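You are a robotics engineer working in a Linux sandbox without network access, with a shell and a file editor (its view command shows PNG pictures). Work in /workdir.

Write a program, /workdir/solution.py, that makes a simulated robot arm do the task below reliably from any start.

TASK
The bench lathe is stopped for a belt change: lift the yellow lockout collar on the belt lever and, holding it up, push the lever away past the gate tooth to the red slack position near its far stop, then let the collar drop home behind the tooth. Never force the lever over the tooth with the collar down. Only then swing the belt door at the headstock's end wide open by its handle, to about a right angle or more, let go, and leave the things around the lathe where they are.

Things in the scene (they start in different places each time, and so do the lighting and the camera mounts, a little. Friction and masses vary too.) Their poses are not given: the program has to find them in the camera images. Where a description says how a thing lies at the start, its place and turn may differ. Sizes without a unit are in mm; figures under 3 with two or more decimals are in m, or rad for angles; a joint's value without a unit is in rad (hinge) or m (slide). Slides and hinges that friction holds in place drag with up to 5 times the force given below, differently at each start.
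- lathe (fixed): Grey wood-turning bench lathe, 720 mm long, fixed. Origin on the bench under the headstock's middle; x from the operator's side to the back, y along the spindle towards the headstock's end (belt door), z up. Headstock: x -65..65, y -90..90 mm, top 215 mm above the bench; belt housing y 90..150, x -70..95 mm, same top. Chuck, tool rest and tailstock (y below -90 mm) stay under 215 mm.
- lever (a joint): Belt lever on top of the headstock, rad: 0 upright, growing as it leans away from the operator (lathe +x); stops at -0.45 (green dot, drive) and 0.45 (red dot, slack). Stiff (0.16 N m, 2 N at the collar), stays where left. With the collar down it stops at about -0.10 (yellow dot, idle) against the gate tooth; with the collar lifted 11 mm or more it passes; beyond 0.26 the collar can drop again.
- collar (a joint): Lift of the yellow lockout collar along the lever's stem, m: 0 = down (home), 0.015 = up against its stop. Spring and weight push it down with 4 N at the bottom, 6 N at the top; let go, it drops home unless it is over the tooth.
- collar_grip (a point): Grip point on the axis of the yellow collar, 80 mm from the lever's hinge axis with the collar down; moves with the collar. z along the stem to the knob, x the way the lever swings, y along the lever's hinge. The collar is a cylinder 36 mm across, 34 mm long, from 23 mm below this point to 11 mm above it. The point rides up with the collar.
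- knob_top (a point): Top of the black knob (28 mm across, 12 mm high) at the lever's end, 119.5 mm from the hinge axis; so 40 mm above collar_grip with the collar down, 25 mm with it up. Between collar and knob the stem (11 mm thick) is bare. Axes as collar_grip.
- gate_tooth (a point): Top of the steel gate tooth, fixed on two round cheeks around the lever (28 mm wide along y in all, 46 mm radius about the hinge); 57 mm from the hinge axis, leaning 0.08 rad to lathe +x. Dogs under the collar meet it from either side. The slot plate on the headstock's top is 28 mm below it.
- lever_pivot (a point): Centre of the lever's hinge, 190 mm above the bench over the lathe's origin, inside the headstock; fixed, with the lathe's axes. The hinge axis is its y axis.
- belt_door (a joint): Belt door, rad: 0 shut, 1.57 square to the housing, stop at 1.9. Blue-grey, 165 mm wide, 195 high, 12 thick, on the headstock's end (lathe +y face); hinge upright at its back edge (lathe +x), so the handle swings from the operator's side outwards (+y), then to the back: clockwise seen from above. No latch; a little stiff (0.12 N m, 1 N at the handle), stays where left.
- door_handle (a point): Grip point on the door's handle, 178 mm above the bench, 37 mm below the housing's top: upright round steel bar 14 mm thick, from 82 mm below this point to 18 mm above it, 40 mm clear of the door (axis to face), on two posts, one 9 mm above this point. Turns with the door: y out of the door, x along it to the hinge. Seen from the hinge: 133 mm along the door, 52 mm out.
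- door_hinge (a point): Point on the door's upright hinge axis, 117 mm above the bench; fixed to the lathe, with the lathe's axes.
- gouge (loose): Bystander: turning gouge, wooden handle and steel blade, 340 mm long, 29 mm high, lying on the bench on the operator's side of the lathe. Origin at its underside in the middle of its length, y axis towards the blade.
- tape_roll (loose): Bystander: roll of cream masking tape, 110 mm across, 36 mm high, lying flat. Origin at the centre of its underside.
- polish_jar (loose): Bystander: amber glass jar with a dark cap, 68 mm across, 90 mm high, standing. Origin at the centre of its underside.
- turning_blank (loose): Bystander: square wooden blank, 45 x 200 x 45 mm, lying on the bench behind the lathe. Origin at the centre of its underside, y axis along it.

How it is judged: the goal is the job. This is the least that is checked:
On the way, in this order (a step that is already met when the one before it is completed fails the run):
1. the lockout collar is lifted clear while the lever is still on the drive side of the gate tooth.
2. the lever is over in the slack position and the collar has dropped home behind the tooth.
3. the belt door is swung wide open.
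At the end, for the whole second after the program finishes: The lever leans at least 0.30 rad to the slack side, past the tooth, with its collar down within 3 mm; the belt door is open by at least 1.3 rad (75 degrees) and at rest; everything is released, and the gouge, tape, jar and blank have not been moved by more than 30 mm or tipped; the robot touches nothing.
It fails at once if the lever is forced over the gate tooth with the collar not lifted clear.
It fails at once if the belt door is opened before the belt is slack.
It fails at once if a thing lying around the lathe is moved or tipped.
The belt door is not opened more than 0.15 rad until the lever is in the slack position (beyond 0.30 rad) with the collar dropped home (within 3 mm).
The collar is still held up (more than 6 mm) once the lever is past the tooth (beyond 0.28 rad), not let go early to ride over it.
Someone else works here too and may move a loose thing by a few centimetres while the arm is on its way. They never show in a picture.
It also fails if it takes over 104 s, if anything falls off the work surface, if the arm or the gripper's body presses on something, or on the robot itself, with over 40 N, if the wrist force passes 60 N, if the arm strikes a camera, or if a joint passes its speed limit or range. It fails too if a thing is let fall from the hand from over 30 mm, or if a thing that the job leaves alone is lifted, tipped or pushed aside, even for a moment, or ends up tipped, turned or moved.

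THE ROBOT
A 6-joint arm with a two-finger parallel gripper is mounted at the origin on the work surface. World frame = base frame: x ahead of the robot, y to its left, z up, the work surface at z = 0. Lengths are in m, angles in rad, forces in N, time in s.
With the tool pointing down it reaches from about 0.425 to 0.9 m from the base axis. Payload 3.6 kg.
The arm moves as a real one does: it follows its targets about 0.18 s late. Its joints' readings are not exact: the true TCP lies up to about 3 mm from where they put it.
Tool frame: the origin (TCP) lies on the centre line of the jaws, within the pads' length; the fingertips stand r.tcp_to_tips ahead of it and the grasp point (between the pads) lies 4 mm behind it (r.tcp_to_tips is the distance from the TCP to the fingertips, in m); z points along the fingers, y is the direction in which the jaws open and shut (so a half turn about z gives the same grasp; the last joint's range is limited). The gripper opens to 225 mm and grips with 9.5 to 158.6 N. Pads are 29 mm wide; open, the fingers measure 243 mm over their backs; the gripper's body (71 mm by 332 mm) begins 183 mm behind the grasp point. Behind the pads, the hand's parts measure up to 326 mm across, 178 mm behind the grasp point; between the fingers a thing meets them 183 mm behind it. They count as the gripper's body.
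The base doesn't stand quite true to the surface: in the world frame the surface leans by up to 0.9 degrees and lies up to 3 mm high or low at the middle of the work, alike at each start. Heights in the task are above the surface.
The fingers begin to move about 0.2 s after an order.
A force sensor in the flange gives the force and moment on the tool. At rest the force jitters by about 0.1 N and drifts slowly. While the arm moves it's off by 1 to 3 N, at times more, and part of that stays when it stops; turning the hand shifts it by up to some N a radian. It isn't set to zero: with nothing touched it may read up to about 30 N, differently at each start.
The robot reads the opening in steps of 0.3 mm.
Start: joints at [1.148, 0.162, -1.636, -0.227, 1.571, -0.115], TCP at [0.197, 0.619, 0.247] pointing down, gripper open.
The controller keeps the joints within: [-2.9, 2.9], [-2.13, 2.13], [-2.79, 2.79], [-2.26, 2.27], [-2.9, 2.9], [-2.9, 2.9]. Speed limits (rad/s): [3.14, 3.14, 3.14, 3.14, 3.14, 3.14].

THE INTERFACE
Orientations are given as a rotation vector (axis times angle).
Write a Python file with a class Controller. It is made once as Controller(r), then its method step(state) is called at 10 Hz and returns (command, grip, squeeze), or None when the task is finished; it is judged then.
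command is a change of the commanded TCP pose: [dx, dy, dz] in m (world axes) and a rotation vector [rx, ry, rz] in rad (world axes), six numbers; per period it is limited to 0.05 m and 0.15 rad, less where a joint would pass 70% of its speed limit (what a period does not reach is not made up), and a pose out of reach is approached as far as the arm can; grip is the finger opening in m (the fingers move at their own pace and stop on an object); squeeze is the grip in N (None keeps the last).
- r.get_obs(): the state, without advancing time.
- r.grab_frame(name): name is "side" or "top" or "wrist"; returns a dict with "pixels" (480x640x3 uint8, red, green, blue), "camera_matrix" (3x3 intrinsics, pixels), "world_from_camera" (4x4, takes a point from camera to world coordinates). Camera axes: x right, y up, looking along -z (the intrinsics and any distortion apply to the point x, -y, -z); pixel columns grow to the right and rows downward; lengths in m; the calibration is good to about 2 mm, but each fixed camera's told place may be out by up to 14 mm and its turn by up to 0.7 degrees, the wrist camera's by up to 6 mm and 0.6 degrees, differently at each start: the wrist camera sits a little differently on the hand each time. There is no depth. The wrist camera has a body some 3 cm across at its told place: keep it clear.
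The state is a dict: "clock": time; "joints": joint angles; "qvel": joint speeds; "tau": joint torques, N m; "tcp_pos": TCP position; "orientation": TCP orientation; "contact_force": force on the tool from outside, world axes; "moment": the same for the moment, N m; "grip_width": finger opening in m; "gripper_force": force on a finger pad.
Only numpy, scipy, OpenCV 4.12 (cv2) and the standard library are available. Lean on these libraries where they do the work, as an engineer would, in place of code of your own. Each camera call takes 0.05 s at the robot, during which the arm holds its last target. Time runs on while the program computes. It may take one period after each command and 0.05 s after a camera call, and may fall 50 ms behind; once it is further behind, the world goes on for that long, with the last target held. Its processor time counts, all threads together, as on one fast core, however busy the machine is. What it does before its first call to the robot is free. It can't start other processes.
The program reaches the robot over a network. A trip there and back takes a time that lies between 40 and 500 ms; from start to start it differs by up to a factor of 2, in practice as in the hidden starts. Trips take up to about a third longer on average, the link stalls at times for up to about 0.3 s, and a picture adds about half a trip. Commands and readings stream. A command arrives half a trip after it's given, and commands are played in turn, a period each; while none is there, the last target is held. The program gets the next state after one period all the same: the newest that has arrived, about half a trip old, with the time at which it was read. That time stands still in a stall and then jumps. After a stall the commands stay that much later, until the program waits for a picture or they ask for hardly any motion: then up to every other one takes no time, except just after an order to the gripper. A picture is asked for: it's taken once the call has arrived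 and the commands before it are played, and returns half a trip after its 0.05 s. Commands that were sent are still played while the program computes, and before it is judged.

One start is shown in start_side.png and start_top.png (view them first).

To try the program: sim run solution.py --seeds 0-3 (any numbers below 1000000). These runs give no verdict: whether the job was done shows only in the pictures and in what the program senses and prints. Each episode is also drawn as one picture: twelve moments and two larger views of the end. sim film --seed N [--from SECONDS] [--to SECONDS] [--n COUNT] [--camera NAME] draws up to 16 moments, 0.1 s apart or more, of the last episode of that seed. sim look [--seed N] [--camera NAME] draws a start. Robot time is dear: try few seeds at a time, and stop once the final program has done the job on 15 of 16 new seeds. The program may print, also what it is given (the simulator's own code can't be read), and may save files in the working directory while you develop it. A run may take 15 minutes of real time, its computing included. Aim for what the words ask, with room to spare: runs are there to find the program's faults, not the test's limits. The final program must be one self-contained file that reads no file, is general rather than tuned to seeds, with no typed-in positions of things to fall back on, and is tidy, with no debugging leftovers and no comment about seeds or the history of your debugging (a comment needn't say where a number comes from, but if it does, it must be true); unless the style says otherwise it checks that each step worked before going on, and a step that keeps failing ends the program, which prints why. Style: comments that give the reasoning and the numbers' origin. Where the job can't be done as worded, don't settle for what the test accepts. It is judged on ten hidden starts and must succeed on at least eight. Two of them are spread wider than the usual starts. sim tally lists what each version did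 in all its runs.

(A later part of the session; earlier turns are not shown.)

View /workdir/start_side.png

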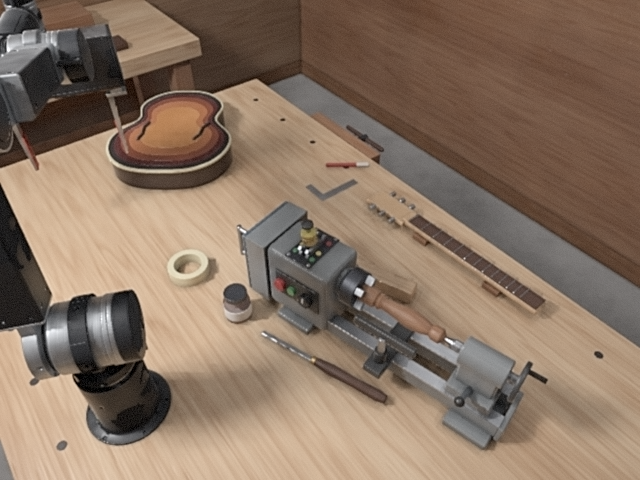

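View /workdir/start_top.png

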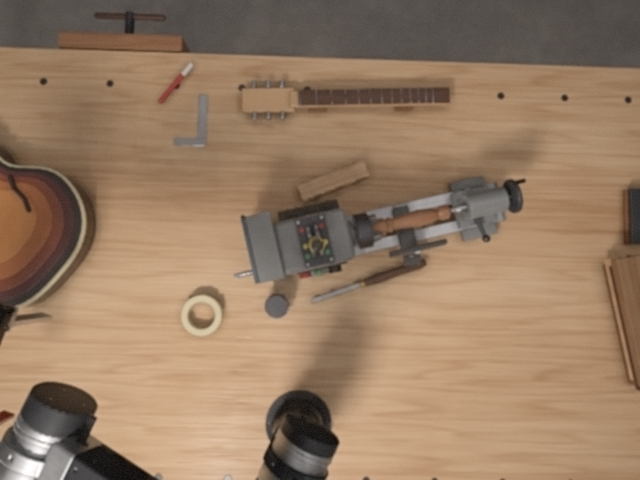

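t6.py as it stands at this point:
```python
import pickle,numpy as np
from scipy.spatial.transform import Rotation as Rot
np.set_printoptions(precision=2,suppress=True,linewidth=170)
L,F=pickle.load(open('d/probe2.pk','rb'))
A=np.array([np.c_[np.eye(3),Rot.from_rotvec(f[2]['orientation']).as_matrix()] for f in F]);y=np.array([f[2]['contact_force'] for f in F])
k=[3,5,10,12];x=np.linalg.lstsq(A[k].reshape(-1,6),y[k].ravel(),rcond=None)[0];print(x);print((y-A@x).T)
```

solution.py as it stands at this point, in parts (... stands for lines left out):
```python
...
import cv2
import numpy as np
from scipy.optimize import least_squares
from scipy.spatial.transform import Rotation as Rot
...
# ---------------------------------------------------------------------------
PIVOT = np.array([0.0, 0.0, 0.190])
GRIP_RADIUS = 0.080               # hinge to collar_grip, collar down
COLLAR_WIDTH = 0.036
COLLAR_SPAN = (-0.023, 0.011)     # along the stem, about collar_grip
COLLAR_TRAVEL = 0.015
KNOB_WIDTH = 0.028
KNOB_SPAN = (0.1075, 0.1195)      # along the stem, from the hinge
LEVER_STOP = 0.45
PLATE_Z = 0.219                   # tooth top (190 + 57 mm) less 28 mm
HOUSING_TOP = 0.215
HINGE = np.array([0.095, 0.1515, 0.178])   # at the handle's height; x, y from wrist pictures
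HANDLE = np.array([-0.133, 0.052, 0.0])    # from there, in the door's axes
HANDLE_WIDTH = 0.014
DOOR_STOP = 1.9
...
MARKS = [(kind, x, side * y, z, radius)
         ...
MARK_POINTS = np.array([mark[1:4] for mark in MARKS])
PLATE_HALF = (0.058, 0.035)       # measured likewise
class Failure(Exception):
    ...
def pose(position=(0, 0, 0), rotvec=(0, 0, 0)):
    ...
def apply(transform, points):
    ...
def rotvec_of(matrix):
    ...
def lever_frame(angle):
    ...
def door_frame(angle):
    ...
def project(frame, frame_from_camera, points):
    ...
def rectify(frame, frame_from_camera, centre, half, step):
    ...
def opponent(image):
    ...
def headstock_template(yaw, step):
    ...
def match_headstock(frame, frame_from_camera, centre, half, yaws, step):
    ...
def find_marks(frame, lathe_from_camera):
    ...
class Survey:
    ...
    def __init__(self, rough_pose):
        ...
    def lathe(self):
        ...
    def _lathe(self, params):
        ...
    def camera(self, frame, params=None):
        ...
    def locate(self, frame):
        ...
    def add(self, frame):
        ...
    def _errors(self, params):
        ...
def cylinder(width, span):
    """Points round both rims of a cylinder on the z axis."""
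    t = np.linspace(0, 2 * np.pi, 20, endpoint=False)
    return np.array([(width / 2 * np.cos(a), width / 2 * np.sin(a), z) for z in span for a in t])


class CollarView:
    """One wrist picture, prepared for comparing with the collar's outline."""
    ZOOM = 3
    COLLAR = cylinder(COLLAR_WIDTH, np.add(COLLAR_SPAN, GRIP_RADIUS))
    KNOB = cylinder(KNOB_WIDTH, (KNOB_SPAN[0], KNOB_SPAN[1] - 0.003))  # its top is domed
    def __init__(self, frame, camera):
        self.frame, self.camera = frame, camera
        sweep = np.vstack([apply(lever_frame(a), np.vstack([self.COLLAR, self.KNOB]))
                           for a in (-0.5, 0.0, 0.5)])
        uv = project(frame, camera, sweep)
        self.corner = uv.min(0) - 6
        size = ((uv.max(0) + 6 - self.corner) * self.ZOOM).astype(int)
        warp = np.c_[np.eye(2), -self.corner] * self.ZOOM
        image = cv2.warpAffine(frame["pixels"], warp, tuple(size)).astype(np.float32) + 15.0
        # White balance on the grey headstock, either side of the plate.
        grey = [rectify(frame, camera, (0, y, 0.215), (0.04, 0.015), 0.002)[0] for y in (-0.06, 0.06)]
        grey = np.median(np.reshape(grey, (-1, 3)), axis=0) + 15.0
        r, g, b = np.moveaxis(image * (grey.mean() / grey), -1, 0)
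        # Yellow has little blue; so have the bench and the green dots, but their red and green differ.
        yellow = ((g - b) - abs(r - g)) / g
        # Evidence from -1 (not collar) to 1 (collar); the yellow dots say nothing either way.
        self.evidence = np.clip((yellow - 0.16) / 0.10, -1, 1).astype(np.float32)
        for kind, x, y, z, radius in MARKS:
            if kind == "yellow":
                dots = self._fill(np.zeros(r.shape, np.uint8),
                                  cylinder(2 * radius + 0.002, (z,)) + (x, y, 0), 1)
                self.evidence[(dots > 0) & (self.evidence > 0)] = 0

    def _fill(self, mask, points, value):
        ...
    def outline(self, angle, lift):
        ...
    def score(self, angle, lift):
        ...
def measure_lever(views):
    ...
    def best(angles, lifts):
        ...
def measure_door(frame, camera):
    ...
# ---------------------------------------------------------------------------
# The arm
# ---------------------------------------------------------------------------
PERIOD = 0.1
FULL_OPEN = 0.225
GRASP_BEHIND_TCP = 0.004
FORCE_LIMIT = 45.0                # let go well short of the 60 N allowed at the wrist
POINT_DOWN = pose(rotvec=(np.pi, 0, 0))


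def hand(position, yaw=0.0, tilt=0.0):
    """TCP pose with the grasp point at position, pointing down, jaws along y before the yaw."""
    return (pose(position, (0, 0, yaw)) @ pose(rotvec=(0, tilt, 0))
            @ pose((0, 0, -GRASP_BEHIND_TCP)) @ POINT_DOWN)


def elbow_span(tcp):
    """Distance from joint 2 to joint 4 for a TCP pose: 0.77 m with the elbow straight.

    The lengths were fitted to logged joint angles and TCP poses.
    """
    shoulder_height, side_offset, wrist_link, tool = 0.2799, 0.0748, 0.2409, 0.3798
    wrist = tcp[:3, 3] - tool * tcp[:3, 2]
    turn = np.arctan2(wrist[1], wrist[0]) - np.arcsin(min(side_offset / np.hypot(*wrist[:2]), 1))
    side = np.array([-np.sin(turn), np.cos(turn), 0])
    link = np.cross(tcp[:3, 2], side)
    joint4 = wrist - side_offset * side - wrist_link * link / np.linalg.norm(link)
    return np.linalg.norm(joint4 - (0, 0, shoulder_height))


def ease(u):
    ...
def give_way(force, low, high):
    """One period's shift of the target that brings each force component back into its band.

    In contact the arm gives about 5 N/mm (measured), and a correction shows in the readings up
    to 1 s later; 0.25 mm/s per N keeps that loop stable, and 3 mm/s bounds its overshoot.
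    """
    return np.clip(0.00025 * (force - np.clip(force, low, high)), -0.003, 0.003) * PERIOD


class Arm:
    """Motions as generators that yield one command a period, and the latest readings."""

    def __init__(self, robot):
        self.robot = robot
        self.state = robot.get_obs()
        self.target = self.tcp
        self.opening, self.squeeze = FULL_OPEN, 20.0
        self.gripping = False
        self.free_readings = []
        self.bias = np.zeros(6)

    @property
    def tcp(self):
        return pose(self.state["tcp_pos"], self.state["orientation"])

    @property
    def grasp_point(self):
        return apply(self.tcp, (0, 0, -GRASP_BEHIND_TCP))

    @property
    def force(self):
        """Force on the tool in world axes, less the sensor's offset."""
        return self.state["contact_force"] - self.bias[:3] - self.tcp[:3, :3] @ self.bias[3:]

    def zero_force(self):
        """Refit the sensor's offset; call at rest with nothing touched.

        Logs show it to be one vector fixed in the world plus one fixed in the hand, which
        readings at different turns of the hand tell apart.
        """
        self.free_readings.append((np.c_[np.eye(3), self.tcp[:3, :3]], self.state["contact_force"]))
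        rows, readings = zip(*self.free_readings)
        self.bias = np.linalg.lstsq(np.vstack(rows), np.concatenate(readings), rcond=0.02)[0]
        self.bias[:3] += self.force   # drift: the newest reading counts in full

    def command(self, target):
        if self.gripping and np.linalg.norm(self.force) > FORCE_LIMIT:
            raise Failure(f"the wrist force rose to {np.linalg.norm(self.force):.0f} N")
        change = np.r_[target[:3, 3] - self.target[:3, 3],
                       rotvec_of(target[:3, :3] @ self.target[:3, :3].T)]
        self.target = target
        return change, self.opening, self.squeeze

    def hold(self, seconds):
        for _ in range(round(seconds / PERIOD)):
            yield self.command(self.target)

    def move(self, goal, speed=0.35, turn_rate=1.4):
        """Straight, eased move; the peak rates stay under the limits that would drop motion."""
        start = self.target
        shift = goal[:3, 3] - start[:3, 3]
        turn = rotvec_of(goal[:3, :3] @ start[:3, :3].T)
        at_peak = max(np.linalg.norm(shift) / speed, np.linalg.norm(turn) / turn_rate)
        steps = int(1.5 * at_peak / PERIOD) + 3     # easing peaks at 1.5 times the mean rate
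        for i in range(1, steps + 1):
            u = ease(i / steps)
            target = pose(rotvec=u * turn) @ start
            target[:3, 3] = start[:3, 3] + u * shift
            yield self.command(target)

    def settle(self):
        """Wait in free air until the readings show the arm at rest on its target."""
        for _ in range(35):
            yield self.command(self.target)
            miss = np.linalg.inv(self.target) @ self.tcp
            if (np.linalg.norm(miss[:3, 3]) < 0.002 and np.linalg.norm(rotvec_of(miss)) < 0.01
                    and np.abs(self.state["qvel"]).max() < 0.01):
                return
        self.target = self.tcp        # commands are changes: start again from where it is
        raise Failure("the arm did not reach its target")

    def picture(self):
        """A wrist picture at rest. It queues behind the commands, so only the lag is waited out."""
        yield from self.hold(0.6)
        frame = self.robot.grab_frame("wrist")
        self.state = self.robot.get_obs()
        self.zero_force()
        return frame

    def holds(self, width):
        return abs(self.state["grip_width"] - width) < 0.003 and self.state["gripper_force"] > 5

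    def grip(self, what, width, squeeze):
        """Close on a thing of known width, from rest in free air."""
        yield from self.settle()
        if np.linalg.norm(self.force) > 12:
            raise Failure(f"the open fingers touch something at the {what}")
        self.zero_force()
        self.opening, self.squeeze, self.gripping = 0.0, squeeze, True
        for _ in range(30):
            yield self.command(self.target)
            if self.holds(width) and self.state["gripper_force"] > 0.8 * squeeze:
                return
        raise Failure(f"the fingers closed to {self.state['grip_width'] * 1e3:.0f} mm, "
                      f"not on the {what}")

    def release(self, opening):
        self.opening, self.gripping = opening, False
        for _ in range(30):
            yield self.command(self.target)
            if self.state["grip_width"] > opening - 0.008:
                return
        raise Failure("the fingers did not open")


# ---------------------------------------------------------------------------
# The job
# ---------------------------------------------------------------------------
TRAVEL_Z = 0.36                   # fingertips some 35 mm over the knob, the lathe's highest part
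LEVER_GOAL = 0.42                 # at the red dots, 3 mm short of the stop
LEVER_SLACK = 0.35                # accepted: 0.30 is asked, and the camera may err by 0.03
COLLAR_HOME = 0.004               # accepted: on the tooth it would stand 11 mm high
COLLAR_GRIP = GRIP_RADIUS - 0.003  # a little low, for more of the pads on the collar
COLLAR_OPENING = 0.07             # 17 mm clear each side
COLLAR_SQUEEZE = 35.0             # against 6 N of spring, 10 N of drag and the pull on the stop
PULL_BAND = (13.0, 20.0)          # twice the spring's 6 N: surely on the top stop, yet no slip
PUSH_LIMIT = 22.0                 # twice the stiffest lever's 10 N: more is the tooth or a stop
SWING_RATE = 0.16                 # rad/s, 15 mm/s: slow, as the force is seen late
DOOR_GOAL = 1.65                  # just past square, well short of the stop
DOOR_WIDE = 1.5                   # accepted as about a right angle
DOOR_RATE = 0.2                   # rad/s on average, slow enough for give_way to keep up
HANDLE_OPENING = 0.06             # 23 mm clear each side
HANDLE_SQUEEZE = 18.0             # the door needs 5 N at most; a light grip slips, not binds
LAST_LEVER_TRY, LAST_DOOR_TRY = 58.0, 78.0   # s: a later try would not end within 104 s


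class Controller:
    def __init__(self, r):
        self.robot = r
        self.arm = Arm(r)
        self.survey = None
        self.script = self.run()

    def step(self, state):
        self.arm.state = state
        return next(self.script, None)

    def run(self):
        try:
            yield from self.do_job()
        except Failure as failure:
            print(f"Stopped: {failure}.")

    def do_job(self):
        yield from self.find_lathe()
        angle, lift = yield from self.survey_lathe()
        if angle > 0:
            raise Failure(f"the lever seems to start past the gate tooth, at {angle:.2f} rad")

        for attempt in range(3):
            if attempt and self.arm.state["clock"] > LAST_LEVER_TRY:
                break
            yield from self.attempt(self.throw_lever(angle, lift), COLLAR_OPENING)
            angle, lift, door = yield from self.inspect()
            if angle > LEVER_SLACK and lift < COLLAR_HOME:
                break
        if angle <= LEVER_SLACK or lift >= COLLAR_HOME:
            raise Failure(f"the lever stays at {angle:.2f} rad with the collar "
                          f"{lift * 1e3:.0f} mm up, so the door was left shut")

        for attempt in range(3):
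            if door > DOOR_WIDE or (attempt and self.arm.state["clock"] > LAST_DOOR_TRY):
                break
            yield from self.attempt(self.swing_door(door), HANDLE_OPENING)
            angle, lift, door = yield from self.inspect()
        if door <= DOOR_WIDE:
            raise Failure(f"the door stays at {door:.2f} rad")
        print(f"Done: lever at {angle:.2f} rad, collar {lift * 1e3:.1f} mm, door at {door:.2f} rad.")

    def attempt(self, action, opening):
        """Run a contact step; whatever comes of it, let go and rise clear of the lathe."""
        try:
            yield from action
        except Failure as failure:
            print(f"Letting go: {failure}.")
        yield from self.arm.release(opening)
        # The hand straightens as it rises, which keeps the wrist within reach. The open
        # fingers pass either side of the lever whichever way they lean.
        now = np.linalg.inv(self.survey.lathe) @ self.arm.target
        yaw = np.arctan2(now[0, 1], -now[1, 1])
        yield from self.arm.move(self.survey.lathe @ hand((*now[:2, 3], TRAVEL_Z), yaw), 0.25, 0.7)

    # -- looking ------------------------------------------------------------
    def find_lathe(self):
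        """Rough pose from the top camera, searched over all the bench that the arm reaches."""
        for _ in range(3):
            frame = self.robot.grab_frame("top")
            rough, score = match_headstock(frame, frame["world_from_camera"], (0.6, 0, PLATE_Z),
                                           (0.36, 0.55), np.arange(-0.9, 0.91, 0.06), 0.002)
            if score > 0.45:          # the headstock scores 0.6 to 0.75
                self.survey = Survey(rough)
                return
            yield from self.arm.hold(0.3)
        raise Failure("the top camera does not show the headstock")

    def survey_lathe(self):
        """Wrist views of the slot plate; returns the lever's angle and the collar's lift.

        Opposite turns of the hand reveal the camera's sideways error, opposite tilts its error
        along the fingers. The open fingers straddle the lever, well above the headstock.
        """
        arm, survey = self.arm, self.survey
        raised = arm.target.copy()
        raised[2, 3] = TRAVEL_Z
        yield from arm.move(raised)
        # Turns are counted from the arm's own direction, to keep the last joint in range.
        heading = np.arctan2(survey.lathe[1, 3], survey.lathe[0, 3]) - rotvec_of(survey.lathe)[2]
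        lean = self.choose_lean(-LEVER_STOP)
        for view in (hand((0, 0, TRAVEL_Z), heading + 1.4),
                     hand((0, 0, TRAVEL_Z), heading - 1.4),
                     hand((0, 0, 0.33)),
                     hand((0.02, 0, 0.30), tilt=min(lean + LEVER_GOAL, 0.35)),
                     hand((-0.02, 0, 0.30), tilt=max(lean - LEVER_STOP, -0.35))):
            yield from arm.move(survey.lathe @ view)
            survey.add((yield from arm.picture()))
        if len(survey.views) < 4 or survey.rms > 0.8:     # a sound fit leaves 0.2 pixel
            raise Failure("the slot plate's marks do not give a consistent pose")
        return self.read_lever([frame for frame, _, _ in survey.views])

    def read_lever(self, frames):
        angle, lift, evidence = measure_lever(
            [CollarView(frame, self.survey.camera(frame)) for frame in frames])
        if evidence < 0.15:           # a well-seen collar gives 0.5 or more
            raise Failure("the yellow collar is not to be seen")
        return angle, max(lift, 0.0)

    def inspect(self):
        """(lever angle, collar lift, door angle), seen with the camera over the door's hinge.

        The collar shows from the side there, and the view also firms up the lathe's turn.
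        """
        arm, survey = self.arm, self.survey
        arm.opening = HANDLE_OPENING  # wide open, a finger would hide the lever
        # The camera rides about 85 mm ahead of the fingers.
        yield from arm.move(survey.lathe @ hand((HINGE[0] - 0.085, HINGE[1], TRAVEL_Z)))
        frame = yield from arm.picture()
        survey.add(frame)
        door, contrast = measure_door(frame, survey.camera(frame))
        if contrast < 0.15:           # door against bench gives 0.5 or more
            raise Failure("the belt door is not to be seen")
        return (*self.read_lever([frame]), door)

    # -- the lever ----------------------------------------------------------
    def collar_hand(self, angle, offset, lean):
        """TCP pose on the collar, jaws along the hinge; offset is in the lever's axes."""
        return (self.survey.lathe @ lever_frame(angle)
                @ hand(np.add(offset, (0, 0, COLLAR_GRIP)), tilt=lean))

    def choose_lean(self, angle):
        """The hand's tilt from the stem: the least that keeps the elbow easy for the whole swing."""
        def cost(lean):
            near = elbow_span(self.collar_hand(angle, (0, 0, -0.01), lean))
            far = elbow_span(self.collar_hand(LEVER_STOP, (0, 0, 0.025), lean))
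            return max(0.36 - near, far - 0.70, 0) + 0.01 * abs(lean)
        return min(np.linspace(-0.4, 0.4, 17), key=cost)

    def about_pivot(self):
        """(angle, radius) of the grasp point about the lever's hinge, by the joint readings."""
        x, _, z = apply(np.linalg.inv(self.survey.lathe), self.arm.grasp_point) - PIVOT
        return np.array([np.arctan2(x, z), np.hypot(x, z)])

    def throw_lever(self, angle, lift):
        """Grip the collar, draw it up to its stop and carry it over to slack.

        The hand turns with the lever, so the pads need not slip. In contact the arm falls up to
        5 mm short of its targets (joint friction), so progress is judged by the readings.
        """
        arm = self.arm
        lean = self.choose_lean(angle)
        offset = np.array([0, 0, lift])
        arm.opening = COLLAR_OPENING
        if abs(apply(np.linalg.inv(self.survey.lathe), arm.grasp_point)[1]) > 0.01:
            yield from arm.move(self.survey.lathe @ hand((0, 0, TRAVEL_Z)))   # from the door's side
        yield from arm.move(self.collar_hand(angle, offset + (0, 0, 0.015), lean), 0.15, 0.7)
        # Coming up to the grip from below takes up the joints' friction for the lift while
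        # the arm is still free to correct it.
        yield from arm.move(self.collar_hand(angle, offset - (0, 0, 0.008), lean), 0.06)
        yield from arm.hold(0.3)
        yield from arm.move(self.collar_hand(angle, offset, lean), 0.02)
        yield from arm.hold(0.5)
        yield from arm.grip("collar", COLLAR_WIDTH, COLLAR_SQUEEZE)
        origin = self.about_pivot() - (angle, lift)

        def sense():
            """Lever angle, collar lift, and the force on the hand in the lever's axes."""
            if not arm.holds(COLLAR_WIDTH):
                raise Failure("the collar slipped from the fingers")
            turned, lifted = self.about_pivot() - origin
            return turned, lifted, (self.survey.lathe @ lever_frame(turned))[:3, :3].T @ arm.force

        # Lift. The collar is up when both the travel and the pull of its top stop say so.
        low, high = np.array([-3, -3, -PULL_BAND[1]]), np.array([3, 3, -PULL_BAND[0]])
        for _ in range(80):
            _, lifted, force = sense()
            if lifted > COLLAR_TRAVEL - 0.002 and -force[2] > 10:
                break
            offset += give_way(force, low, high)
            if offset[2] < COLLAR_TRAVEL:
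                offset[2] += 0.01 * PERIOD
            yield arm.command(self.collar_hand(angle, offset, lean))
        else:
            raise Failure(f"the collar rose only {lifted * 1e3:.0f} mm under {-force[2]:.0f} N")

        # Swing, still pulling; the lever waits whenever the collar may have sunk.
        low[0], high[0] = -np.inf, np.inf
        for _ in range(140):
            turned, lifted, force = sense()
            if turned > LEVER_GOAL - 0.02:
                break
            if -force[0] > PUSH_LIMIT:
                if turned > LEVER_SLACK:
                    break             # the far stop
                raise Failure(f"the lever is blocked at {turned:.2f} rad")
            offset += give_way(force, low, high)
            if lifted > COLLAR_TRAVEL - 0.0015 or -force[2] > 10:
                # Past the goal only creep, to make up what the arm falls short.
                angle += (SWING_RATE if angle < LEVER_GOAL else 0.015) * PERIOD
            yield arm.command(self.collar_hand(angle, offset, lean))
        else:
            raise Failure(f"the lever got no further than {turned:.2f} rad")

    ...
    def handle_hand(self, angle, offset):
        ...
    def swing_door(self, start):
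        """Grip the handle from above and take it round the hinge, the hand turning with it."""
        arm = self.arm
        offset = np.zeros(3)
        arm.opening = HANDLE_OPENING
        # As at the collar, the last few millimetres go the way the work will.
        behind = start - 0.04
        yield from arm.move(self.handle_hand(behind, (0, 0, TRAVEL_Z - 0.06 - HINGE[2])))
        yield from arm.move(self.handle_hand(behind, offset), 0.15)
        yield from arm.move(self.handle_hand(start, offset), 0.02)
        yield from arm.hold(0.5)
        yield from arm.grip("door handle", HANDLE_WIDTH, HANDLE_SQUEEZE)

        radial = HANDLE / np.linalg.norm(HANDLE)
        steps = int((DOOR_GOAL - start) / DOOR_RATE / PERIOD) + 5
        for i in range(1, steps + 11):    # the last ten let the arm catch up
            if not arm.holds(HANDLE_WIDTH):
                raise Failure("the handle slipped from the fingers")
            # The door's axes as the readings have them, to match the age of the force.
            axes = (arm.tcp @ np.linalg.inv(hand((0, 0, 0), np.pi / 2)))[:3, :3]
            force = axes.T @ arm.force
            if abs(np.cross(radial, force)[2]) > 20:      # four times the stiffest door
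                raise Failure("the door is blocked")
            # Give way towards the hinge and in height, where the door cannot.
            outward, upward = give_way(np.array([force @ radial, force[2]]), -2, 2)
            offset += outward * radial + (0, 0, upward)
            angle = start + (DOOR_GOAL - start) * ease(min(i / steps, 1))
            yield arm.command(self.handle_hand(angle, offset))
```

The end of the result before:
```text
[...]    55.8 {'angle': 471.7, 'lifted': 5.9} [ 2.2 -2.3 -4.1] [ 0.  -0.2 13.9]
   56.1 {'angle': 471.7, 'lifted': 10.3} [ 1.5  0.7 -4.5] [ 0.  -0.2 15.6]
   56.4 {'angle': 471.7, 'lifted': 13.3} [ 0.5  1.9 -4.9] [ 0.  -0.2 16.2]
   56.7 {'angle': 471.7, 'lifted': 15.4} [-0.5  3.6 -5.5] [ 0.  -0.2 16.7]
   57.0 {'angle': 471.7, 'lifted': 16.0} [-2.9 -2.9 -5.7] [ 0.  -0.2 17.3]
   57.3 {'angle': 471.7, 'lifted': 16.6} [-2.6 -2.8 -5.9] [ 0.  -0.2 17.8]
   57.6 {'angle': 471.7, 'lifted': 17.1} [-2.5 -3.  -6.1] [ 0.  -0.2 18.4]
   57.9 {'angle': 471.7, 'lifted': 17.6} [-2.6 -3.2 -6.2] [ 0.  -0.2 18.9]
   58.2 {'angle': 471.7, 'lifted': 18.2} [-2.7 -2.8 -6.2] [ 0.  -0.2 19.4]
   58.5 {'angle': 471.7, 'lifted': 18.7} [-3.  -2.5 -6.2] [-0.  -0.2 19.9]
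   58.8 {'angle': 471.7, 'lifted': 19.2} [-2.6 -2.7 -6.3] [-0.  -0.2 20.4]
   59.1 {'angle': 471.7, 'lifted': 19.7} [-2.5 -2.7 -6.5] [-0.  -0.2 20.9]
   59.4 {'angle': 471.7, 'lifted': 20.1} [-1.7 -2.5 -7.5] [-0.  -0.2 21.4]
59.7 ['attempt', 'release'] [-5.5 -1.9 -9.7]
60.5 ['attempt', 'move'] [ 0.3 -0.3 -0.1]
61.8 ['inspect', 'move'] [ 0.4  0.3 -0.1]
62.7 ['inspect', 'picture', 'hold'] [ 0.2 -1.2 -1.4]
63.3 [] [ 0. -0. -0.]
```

```bash
cd /workdir; cat > t8.py <<'E'
import pickle,glob,numpy as np,sys
from scipy.spatial.transform import Rotation as Rot
np.set_printoptions(precision=2,suppress=True,linewidth=190)
def fr(S):
    q=np.array([s['joints'] for s in S]);v=np.array([s['qvel'] for s in S]);t=np.array([s['tau'] for s in S]);c=np.array([s['clock'] for s in S])
    a=np.gradient(v,axis=0)/.1;a2=q[:,1];a3=a2-q[:,2];a4=a3+q[:,3];o=[]
    for j in range(6):
        m=abs(v[:,j])>.02
        X=np.c_[np.sign(v[:,j]),v[:,j],np.sin(a2),np.sin(a3),np.sin(a4),np.cos(a4),np.cos(q[:,4]),a][m]
        if j in(0,5):X=np.c_[np.sign(v[:,j]),v[:,j],a][m]
        from scipy.optimize import least_squares
        x=least_squares(lambda x:X@x-t[m,j],np.zeros(X.shape[1]),loss='soft_l1',f_scale=.3).x;o.append((x[0],x[1],np.median(abs(X@x-t[m,j]))))
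    return np.array(o).T
print(fr([l[0] for l in pickle.load(open('d/exp.pk','rb'))[0] if not l[3]]))
for f in sorted(glob.glob('d/r_*')):print(fr([l[0] for l in pickle.load(open(f,'rb'))[0] if l[3][-1:]==['move']]))
E
python3 t8.py
cat > t9.py <<'E'
from solution import *
import pickle,glob,sys
def load(f):
    L,F,lathe,par,rough=pickle.load(open(f,'rb'));S=Survey(rough);S.params=par
    return S,[f for n,f in F if n=='wrist']
if __name__=='__main__':
  S,F=load(sorted(glob.glob('d/r_*'))[-1]);I=[]
  for f,(a,h) in zip([F[0],F[3],F[5],F[5]],[(-.445,0),(-.445,0),(.45,0),(.475,.005)]):
    v=CollarView(f,S.camera(f));im=cv2.warpAffine(f['pixels'][...,::-1].copy(),np.c_[np.eye(2),-v.corner]*3,v.evidence.shape[::-1])
    e=cv2.cvtColor((v.evidence*127+128).astype('u1'),cv2.COLOR_GRAY2BGR);o=np.zeros((900,450,3),'u1')
    for k,x in enumerate((im,e)):
        cv2.drawContours(x,cv2.findContours(v.outline(a,h),cv2.RETR_LIST,cv2.CHAIN_APPROX_NONE)[0],-1,(0,0,255));x=x[:450,:450];o[450*k:450*k+x.shape[0],:x.shape[1]]=x
    I.append(o)
  cv2.imwrite('m.png',np.vstack([np.hstack(I),np.hstack([F[5]['pixels'][...,::-1],F[0]['pixels'][...,::-1],F[3]['pixels'][:,60:580,::-1]])]))
E
python3 t9.py
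```

View /workdir/m.png

```text
[[13.39 27.31 16.62  6.66  1.77  1.85]
 [ 4.88  9.27  6.81  3.    0.76  0.78]
 [ 0.3   0.4   0.11  0.05  0.02  0.01]]
[[13.31 26.79 16.61  6.65  1.76  1.87]
 [ 5.05  8.12  6.54  2.91  0.64  0.8 ]
 [ 0.35  0.52  0.21  0.08  0.01  0.03]]
```

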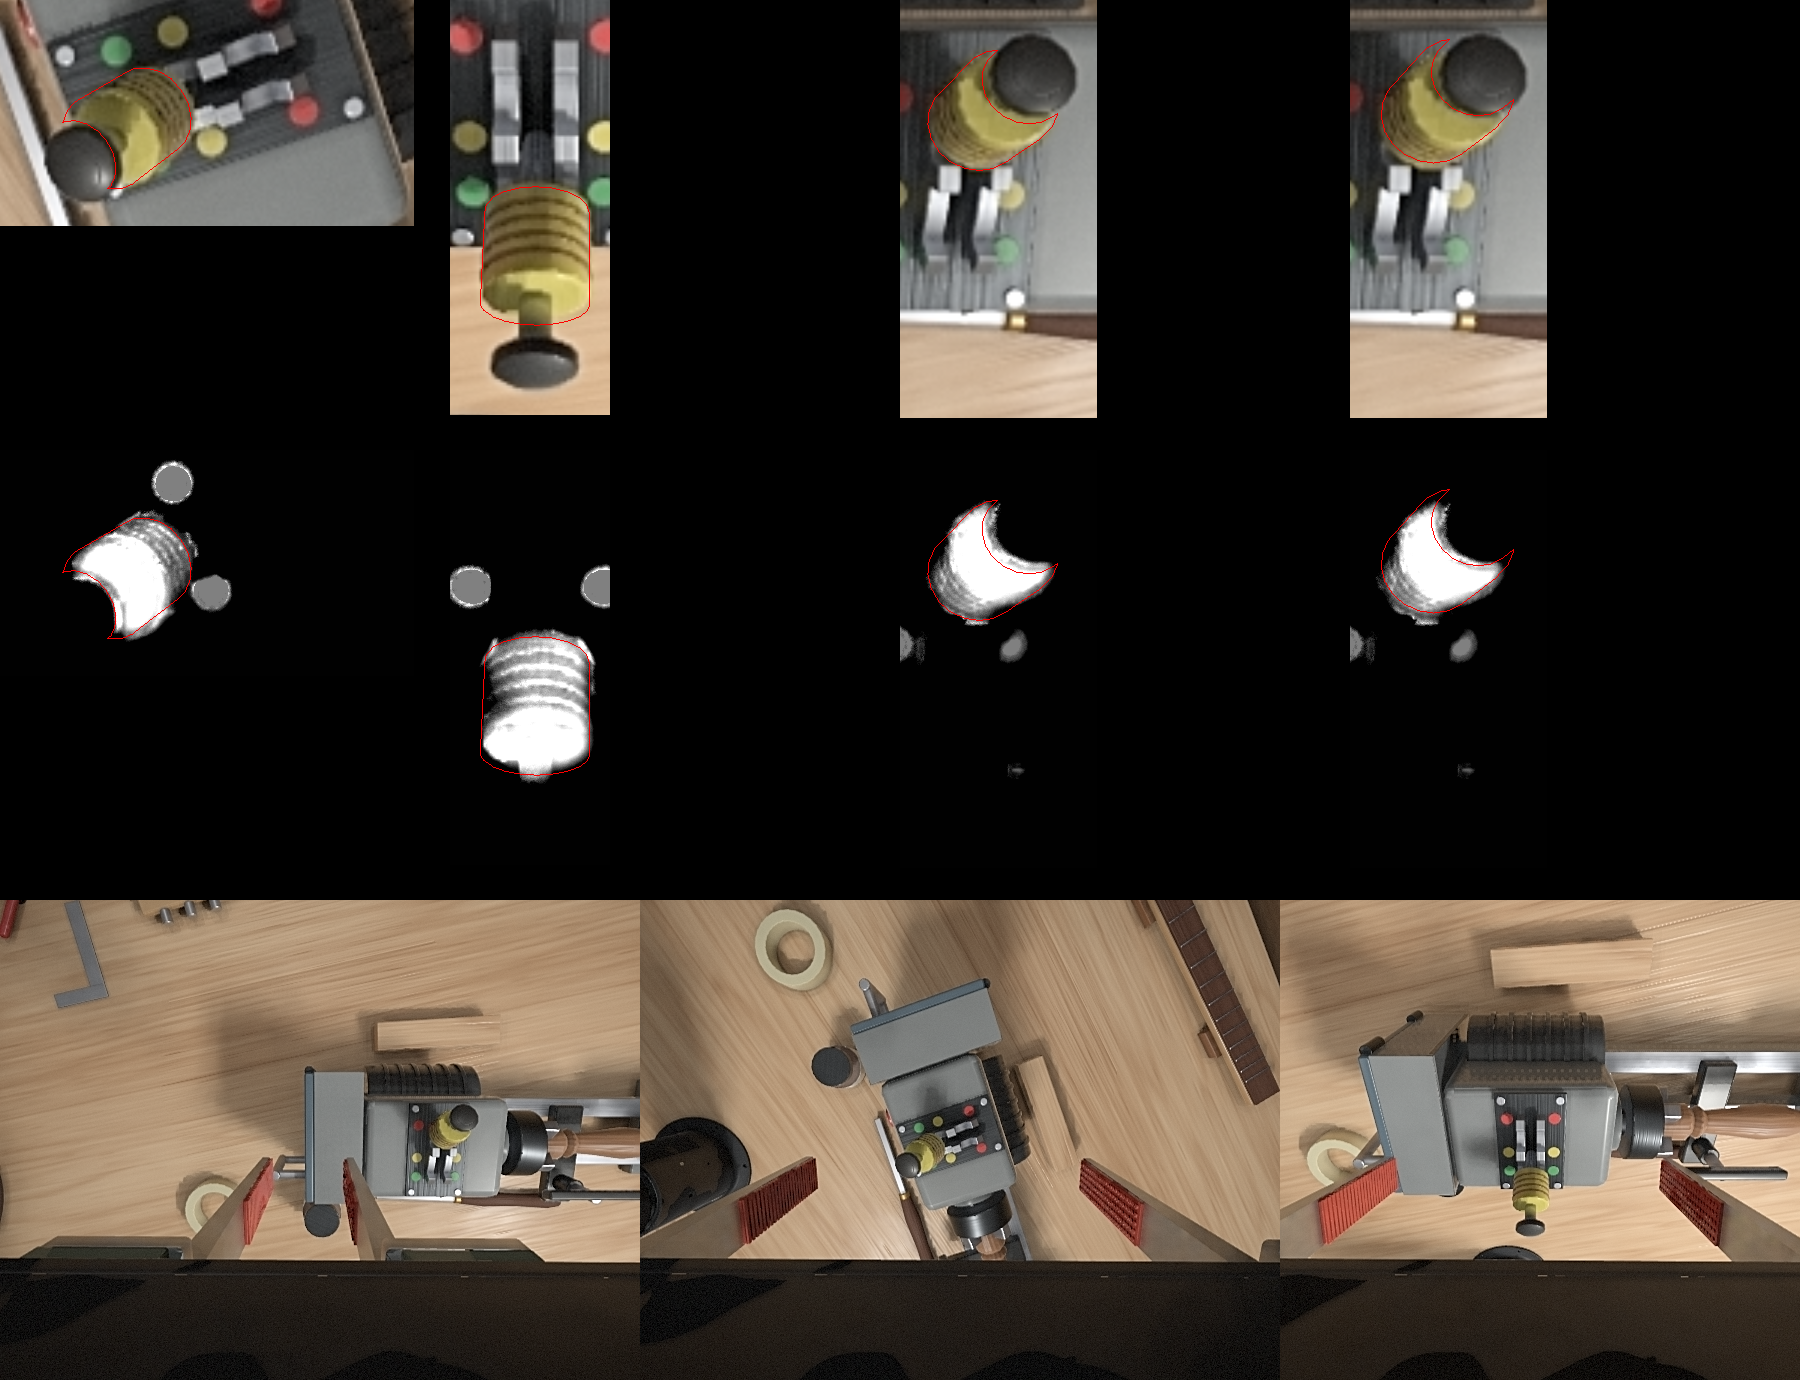

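```bash
cd /workdir; python3 - <<'E'
s=open('solution.py').read()
def rep(a,b):
    global s
    assert s.count(a)==1,(s.count(a),a); s=s.replace(a,b)
def between(a,b,new):
    global s
    i=s.index(a);j=s.index(b,i);s=s[:i]+new+s[j:]
rep("KNOB_SPAN = (0.1075, 0.1195)      # along the stem, from the hinge","KNOB_SPAN = (0.1105, 0.1165)      # its rim, along the stem from the hinge: 3 mm off each end")
rep("cylinder(KNOB_WIDTH, (KNOB_SPAN[0], KNOB_SPAN[1] - 0.003))  # its top is domed","cylinder(KNOB_WIDTH, KNOB_SPAN)")
rep("(yellow - 0.16) / 0.10","(yellow - 0.14) / 0.06")
rep('''POINT_DOWN = pose(rotvec=(np.pi, 0, 0))
''','''POINT_DOWN = pose(rotvec=(np.pi, 0, 0))

# The arm's lengths, fitted to logged joint angles and TCP poses.
SHOULDER_Z, SIDE_OFFSET = 0.2799, 0.0748
UPPER_ARM, FOREARM, WRIST_LINK, TOOL_LENGTH = 0.4294, 0.3445, 0.2409, 0.3798
# Each joint's dry friction (N m) over its servo stiffness (N m/rad), from logged torques.
FRICTION_LAG = (np.array([13.3, 27.0, 16.6, 6.65, 1.77, 1.86])
                / np.array([4350, 6070, 3400, 1450, 600, 360]))
''')
between("def elbow_span","def ease",'''def tcp_from_joints(q):
    return (pose((0, 0, SHOULDER_Z), (0, 0, q[0])) @ pose((0, SIDE_OFFSET, 0), (0, q[1], 0))
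            @ pose((0, 0, UPPER_ARM), (0, -q[2], 0)) @ pose((0, 0, FOREARM), (0, q[3], 0))
            @ pose((0, 0, WRIST_LINK), (0, 0, q[4] - np.pi / 2)) @ pose(rotvec=(0, np.pi / 2, 0))
            @ pose((0, 0, TOOL_LENGTH), (0, 0, np.pi + q[5])))


def joints_from_tcp(tcp):
    """Elbow-up solution; a pose out of reach gives a straight elbow (joint 3 at 0)."""
    wrist = tcp[:3, 3] - TOOL_LENGTH * tcp[:3, 2]
    q1 = np.arctan2(wrist[1], wrist[0]) - np.arcsin(min(SIDE_OFFSET / np.hypot(*wrist[:2]), 1))
    ahead, side = np.array([np.cos(q1), np.sin(q1), 0]), np.array([-np.sin(q1), np.cos(q1), 0])
    link = np.cross(tcp[:3, 2], side)       # square to the tool, in the arm's plane
    link /= np.linalg.norm(link)
    joint4 = wrist - WRIST_LINK * link
    out, up = joint4 @ ahead, joint4[2] - SHOULDER_Z
    bend = np.arccos(np.clip((out ** 2 + up ** 2 - UPPER_ARM ** 2 - FOREARM ** 2)
                             / (2 * UPPER_ARM * FOREARM), -1, 1))
    q2 = np.arctan2(out, up) - np.arctan2(FOREARM * np.sin(bend), UPPER_ARM + FOREARM * np.cos(bend))
    return np.array([q1, q2, -bend, np.arctan2(link @ ahead, link[2]) - q2 - bend,
                     np.pi / 2 + np.arcsin(tcp[:3, 2] @ side),
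                     -np.arctan2(tcp[:3, 1] @ link, tcp[:3, 0] @ link)])


''')
rep('''        self.target = self.tcp
        self.opening, self.squeeze = FULL_OPEN, 20.0
        self.gripping = False
''','''        self.target = self.sent = self.tcp    # where it should be; where it was told to go
        self.opening, self.squeeze = FULL_OPEN, 20.0
        self.direction = np.zeros(6)          # each joint's last way of turning, -1 to 1
        self.direction_at_grip = None         # None while nothing is gripped
''')
between("    def command(self","    def hold(",'''    def command(self, target):
        """The command for one period.

        In free air the servos cancel their friction themselves, but in contact they keep the
        correction they had. A joint that turns back then sticks for up to 10 mrad, some 5 mm at
        the fingers, so that slack is taken up here: 85 % of it, as too much would chatter.
        """
        joints = joints_from_tcp(target)
        turn = joints - joints_from_tcp(self.target)
        self.direction = np.clip(self.direction + turn / 0.0005, -1, 1)   # reversed within 1 mrad
        send = target
        if self.direction_at_grip is not None:
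            if np.linalg.norm(self.force) > FORCE_LIMIT:
                raise Failure(f"the wrist force rose to {np.linalg.norm(self.force):.0f} N")
            slack = FRICTION_LAG * (self.direction - self.direction_at_grip)
            send = tcp_from_joints(joints + 0.85 * slack)
        change = np.r_[send[:3, 3] - self.sent[:3, 3], rotvec_of(send[:3, :3] @ self.sent[:3, :3].T)]
        self.target, self.sent = target, send
        return change, self.opening, self.squeeze

''')
rep("self.target = self.tcp        # commands are changes: start again from where it is","self.target = self.sent = self.tcp    # commands are changes: start again from here")
rep("self.opening, self.squeeze, self.gripping = 0.0, squeeze, True","self.opening, self.squeeze, self.direction_at_grip = 0.0, squeeze, self.direction")
rep("self.opening, self.gripping = opening, False","self.opening, self.direction_at_grip = opening, None")
rep("COLLAR_SQUEEZE = 35.0 ","COLLAR_SQUEEZE = 25.0 ")
rep("COLLAR_HOME = 0.004               # accepted: on the tooth it would stand 11 mm high","COLLAR_HOME = 0.005               # it is either sprung home or 11 mm up on the tooth")
rep('''            angle, lift, door = yield from self.inspect()
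            if angle >''','''            over_hinge = yield from self.look(OVER_HINGE)
            angle, lift = self.read_lever([over_hinge, (yield from self.look(BESIDE_LEVER))])
            if angle >''')
rep('''        for attempt in range(3):
            if door > DOOR''','''        door = self.read_door(over_hinge)
        for attempt in range(3):
            if door > DOOR''')
rep('''            angle, lift, door = yield from self.inspect()
        if door''','''            door = self.read_door((yield from self.look(OVER_HINGE)))
        if door''')
rep('''            yield from arm.move(survey.lathe @ view)
            survey.add((yield from arm.picture()))
''','''            yield from self.look(view)
''')
rep('''    def read_lever(self''','''    def look(self, view):
        """A wrist picture from a pose in the lathe's frame; each one also refines the survey."""
        yield from self.arm.move(self.survey.lathe @ view)
        frame = yield from self.arm.picture()
        self.survey.add(frame)
        return frame

    def read_lever(self''')
between("    def inspect(","    # -- the lever",'''    def read_door(self, frame):
        angle, contrast = measure_door(frame, self.survey.camera(frame))
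        if contrast < 0.15:           # door against bench gives about 0.45
            raise Failure("the belt door is not to be seen")
        return angle

''')
rep('''within 104 s
''','''within 104 s
# Views for checking, given that the wrist camera rides 85 mm ahead of the fingers. The second
# sees the slack lever 45 degrees off its stem, where the collar's height shows well.
OVER_HINGE = hand((HINGE[0] - 0.085, HINGE[1], TRAVEL_Z))
BESIDE_LEVER = hand((-0.09, 0.20, 0.33))
''')
between("            near = elbow_span","        return min(np.lin",'''            near = joints_from_tcp(self.collar_hand(angle, (0, 0, 0), lean))[2]
            far = joints_from_tcp(self.collar_hand(LEVER_STOP, (0, 0, 0.025), lean))[2]
            # Joint 3 runs from -2.79 (folded) to 0 (straight); keep well away from both.
            return max(-2.15 - near, far + 0.85, 0) + 0.05 * abs(lean)
''')
between("        yield from arm.move(self.collar_hand(angle, offset + (0, 0, 0.015)",'        yield from arm.grip("collar"','''        yield from arm.move(self.collar_hand(angle, offset + (0, 0, 0.015), lean), 0.15, 0.7)
        yield from arm.move(self.collar_hand(angle, offset, lean), 0.04)
''')
rep('''        The hand turns with the lever, so the pads need not slip. In contact the arm falls up to
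        5 mm short of its targets (joint friction), so progress is judged by the readings.
''','''        The hand turns with the lever, so the pads need not slip. Under load the arm falls a
        few millimetres short of its targets, so progress is judged by the readings.
''')
rep('''            turned, lifted = self.about_pivot() - origin
''','''            # Travel beyond the top stop can only be the pads slipping: do not count it.
            origin[1] = max(origin[1], self.about_pivot()[1] - COLLAR_TRAVEL)
            turned, lifted = self.about_pivot() - origin
''')
rep("angle += (SWING_RATE if angle < LEVER_GOAL else 0.015) * PERIOD","angle = max(min(angle + SWING_RATE * PERIOD, LEVER_GOAL), angle + 0.015 * PERIOD)")
between("        # As at the collar, the last few",'        yield from arm.grip("door','''        yield from arm.move(self.handle_hand(start, (0, 0, 0.12)))    # tips over the door's top
        yield from arm.move(self.handle_hand(start, offset), 0.12)
''')
rep('''        yield from self.settle()
        if np''','''        yield from self.hold(0.5)
        yield from self.settle()
        if np''')
open('solution.py','w').write(s)
E
python3 - <<'E'
from solution import *
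from t9 import load
import pickle,glob
L,F=pickle.load(open('d/probe2.pk','rb'))
print(max(abs(tcp_from_joints(l[0]['joints'])-pose(l[0]['tcp_pos'],l[0]['orientation'])).max() for l in L),max(abs(joints_from_tcp(tcp_from_joints(l[0]['joints']))-l[0]['joints']).max() for l in L))
S,F=load(sorted(glob.glob('d/r_*'))[-1])
for f in F:print(np.round(measure_lever([CollarView(f,S.camera(f))]),4))
print(measure_lever([CollarView(f,S.camera(f)) for f in F[:5]]))
# reach over a wide range of lathe poses
class C(Controller):
    def __init__(s):pass
c=C();W=[]
for x in(.40,.45,.55,.65,.70):
  for y in(-.27,-.09,.1):
    for yaw in(-.5,0,.5):
      c.survey=Survey(pose((x,y,0),(0,0,yaw)));lean=c.choose_lean(-.45);Lt=c.survey.lathe;hd=np.arctan2(y,x)-yaw
      P=[c.collar_hand(a,(0,0,h),lean) for a in np.linspace(-.45,.45,7) for h in(0,.02)]
      V=[Lt@v for v in(OVER_HINGE,BESIDE_LEVER,hand((0,0,.36),hd+1.4),hand((0,0,.36),hd-1.4),hand((.02,0,.3),tilt=min(lean+.42,.35)),hand((-.02,0,.3),tilt=max(lean-.45,-.35)))]
      D=[c.handle_hand(a,(0,0,h)) for a in np.linspace(0,1.65,6) for h in(0,.18)]
      Q=[np.array([joints_from_tcp(T) for T in X]) for X in(P,V,D)];W+=list(np.vstack(Q))
      if y!=-.09:print(x,y,yaw,round(lean,2),[(q[:,2].min().round(2).item(),q[:,2].max().round(2).item()) for q in Q])
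print(np.min(W,0),np.max(W,0))
E
```

```text
4.34106200359885e-05 6.161737786669619e-15
[-0.4267  0.0025  0.6603]
[-0.4217  0.008   0.6067]
[-4.317e-01  5.000e-04  8.011e-01]
[-0.45   -0.002   0.6502]
[-0.4217  0.003   0.741 ]
[0.4717 0.005  0.6455]
[0.4717 0.004  0.6166]
[0.4717 0.005  0.6122]
(np.float64(-0.42666666666666664), np.float64(0.0), np.float64(0.6652722495714348))
0.4 -0.27 -0.5 0.25 [(-2.29, -0.72), (-2.16, -1.36), (-2.22, -1.26)]
0.4 -0.27 0 0.3 [(-2.17, -0.86), (-2.05, -1.45), (-2.38, -1.57)]
0.4 -0.27 0.5 0.0 [(-2.14, -1.58), (-2.02, -1.64), (-2.45, -1.82)]
0.4 0.1 -0.5 0.4 [(-2.17, -1.06), (-2.05, -1.61), (-2.04, -1.1)]
0.4 0.1 0 0.4 [(-2.19, -0.82), (-2.06, -1.53), (-2.21, -1.27)]
0.4 0.1 0.5 0.4 [(-2.19, -0.84), (-2.06, -1.55), (-2.37, -1.51)]
0.45 -0.27 -0.5 0.15 [(-2.36, -0.71), (-2.24, -1.23), (-2.12, -1.09)]
0.45 -0.27 0 0.2 [(-2.22, -0.81), (-2.1, -1.32), (-2.31, -1.46)]
0.45 -0.27 0.5 0.0 [(-2.13, -1.44), (-1.99, -1.52), (-2.42, -1.75)]
0.45 0.1 -0.5 0.35 [(-2.16, -0.91), (-2.04, -1.5), (-1.94, -0.92)]
0.45 0.1 0 0.3 [(-2.26, -0.74), (-2.13, -1.41), (-2.13, -1.13)]
0.45 0.1 0.5 0.3 [(-2.24, -0.79), (-2.11, -1.44), (-2.32, -1.43)]
0.55 -0.27 -0.5 0.0 [(-2.41, -0.57), (-2.16, -0.89), (-1.88, -0.6)]
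0.55 -0.27 0 0.0 [(-2.32, -0.74), (-2.09, -0.98), (-2.12, -1.16)]
0.55 -0.27 0.5 0.0 [(-2.05, -1.1), (-1.91, -1.22), (-2.3, -1.57)]
0.55 0.1 -0.5 0.15 [(-2.21, -0.79), (-2.1, -1.23), (-1.7, -0.21)]
0.55 0.1 0 0.1 [(-2.37, -0.64), (-2.25, -1.11), (-1.94, -0.76)]
0.55 0.1 0.5 0.1 [(-2.33, -0.72), (-2.21, -1.15), (-2.17, -1.2)]
0.65 -0.27 -0.5 -0.2 [(-2.43, -0.65), (-1.96, -0.78), (-1.58, -0.0)]
0.65 -0.27 0 -0.2 [(-2.36, -0.73), (-1.91, -0.83), (-1.88, -0.73)]
0.65 -0.27 0.5 -0.15 [(-2.0, -0.89), (-1.78, -0.95), (-2.1, -1.33)]
0.65 0.1 -0.5 -0.1 [(-2.27, -0.82), (-1.96, -0.9), (-1.4, -0.0)]
0.65 0.1 0 -0.1 [(-2.43, -0.62), (-2.07, -0.74), (-1.69, -0.0)]
0.65 0.1 0.5 -0.1 [(-2.38, -0.69), (-2.03, -0.8), (-1.97, -0.89)]
0.7 -0.27 -0.5 -0.3 [(-2.39, -0.69), (-1.85, -0.8), (-1.42, -0.0)]
0.7 -0.27 0 -0.3 [(-2.34, -0.73), (-1.8, -0.85), (-1.75, -0.34)]
0.7 -0.27 0.5 -0.3 [(-2.01, -0.91), (-1.68, -0.96), (-1.99, -1.17)]
0.7 0.1 -0.5 -0.2 [(-2.24, -0.79), (-1.85, -0.68), (-1.21, -0.0)]
0.7 0.1 0 -0.2 [(-2.42, -0.63), (-1.95, -0.76), (-1.55, -0.0)]
0.7 0.1 0.5 -0.2 [(-2.37, -0.69), (-1.91, -0.81), (-1.86, -0.65)]
[-1.20889023 -0.88553013 -2.44705245 -1.90187661  1.11508676 -2.71803826] [ 0.73321582  1.22718665 -0.          1.03588975  2.30409445  1.3001362 ]
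```

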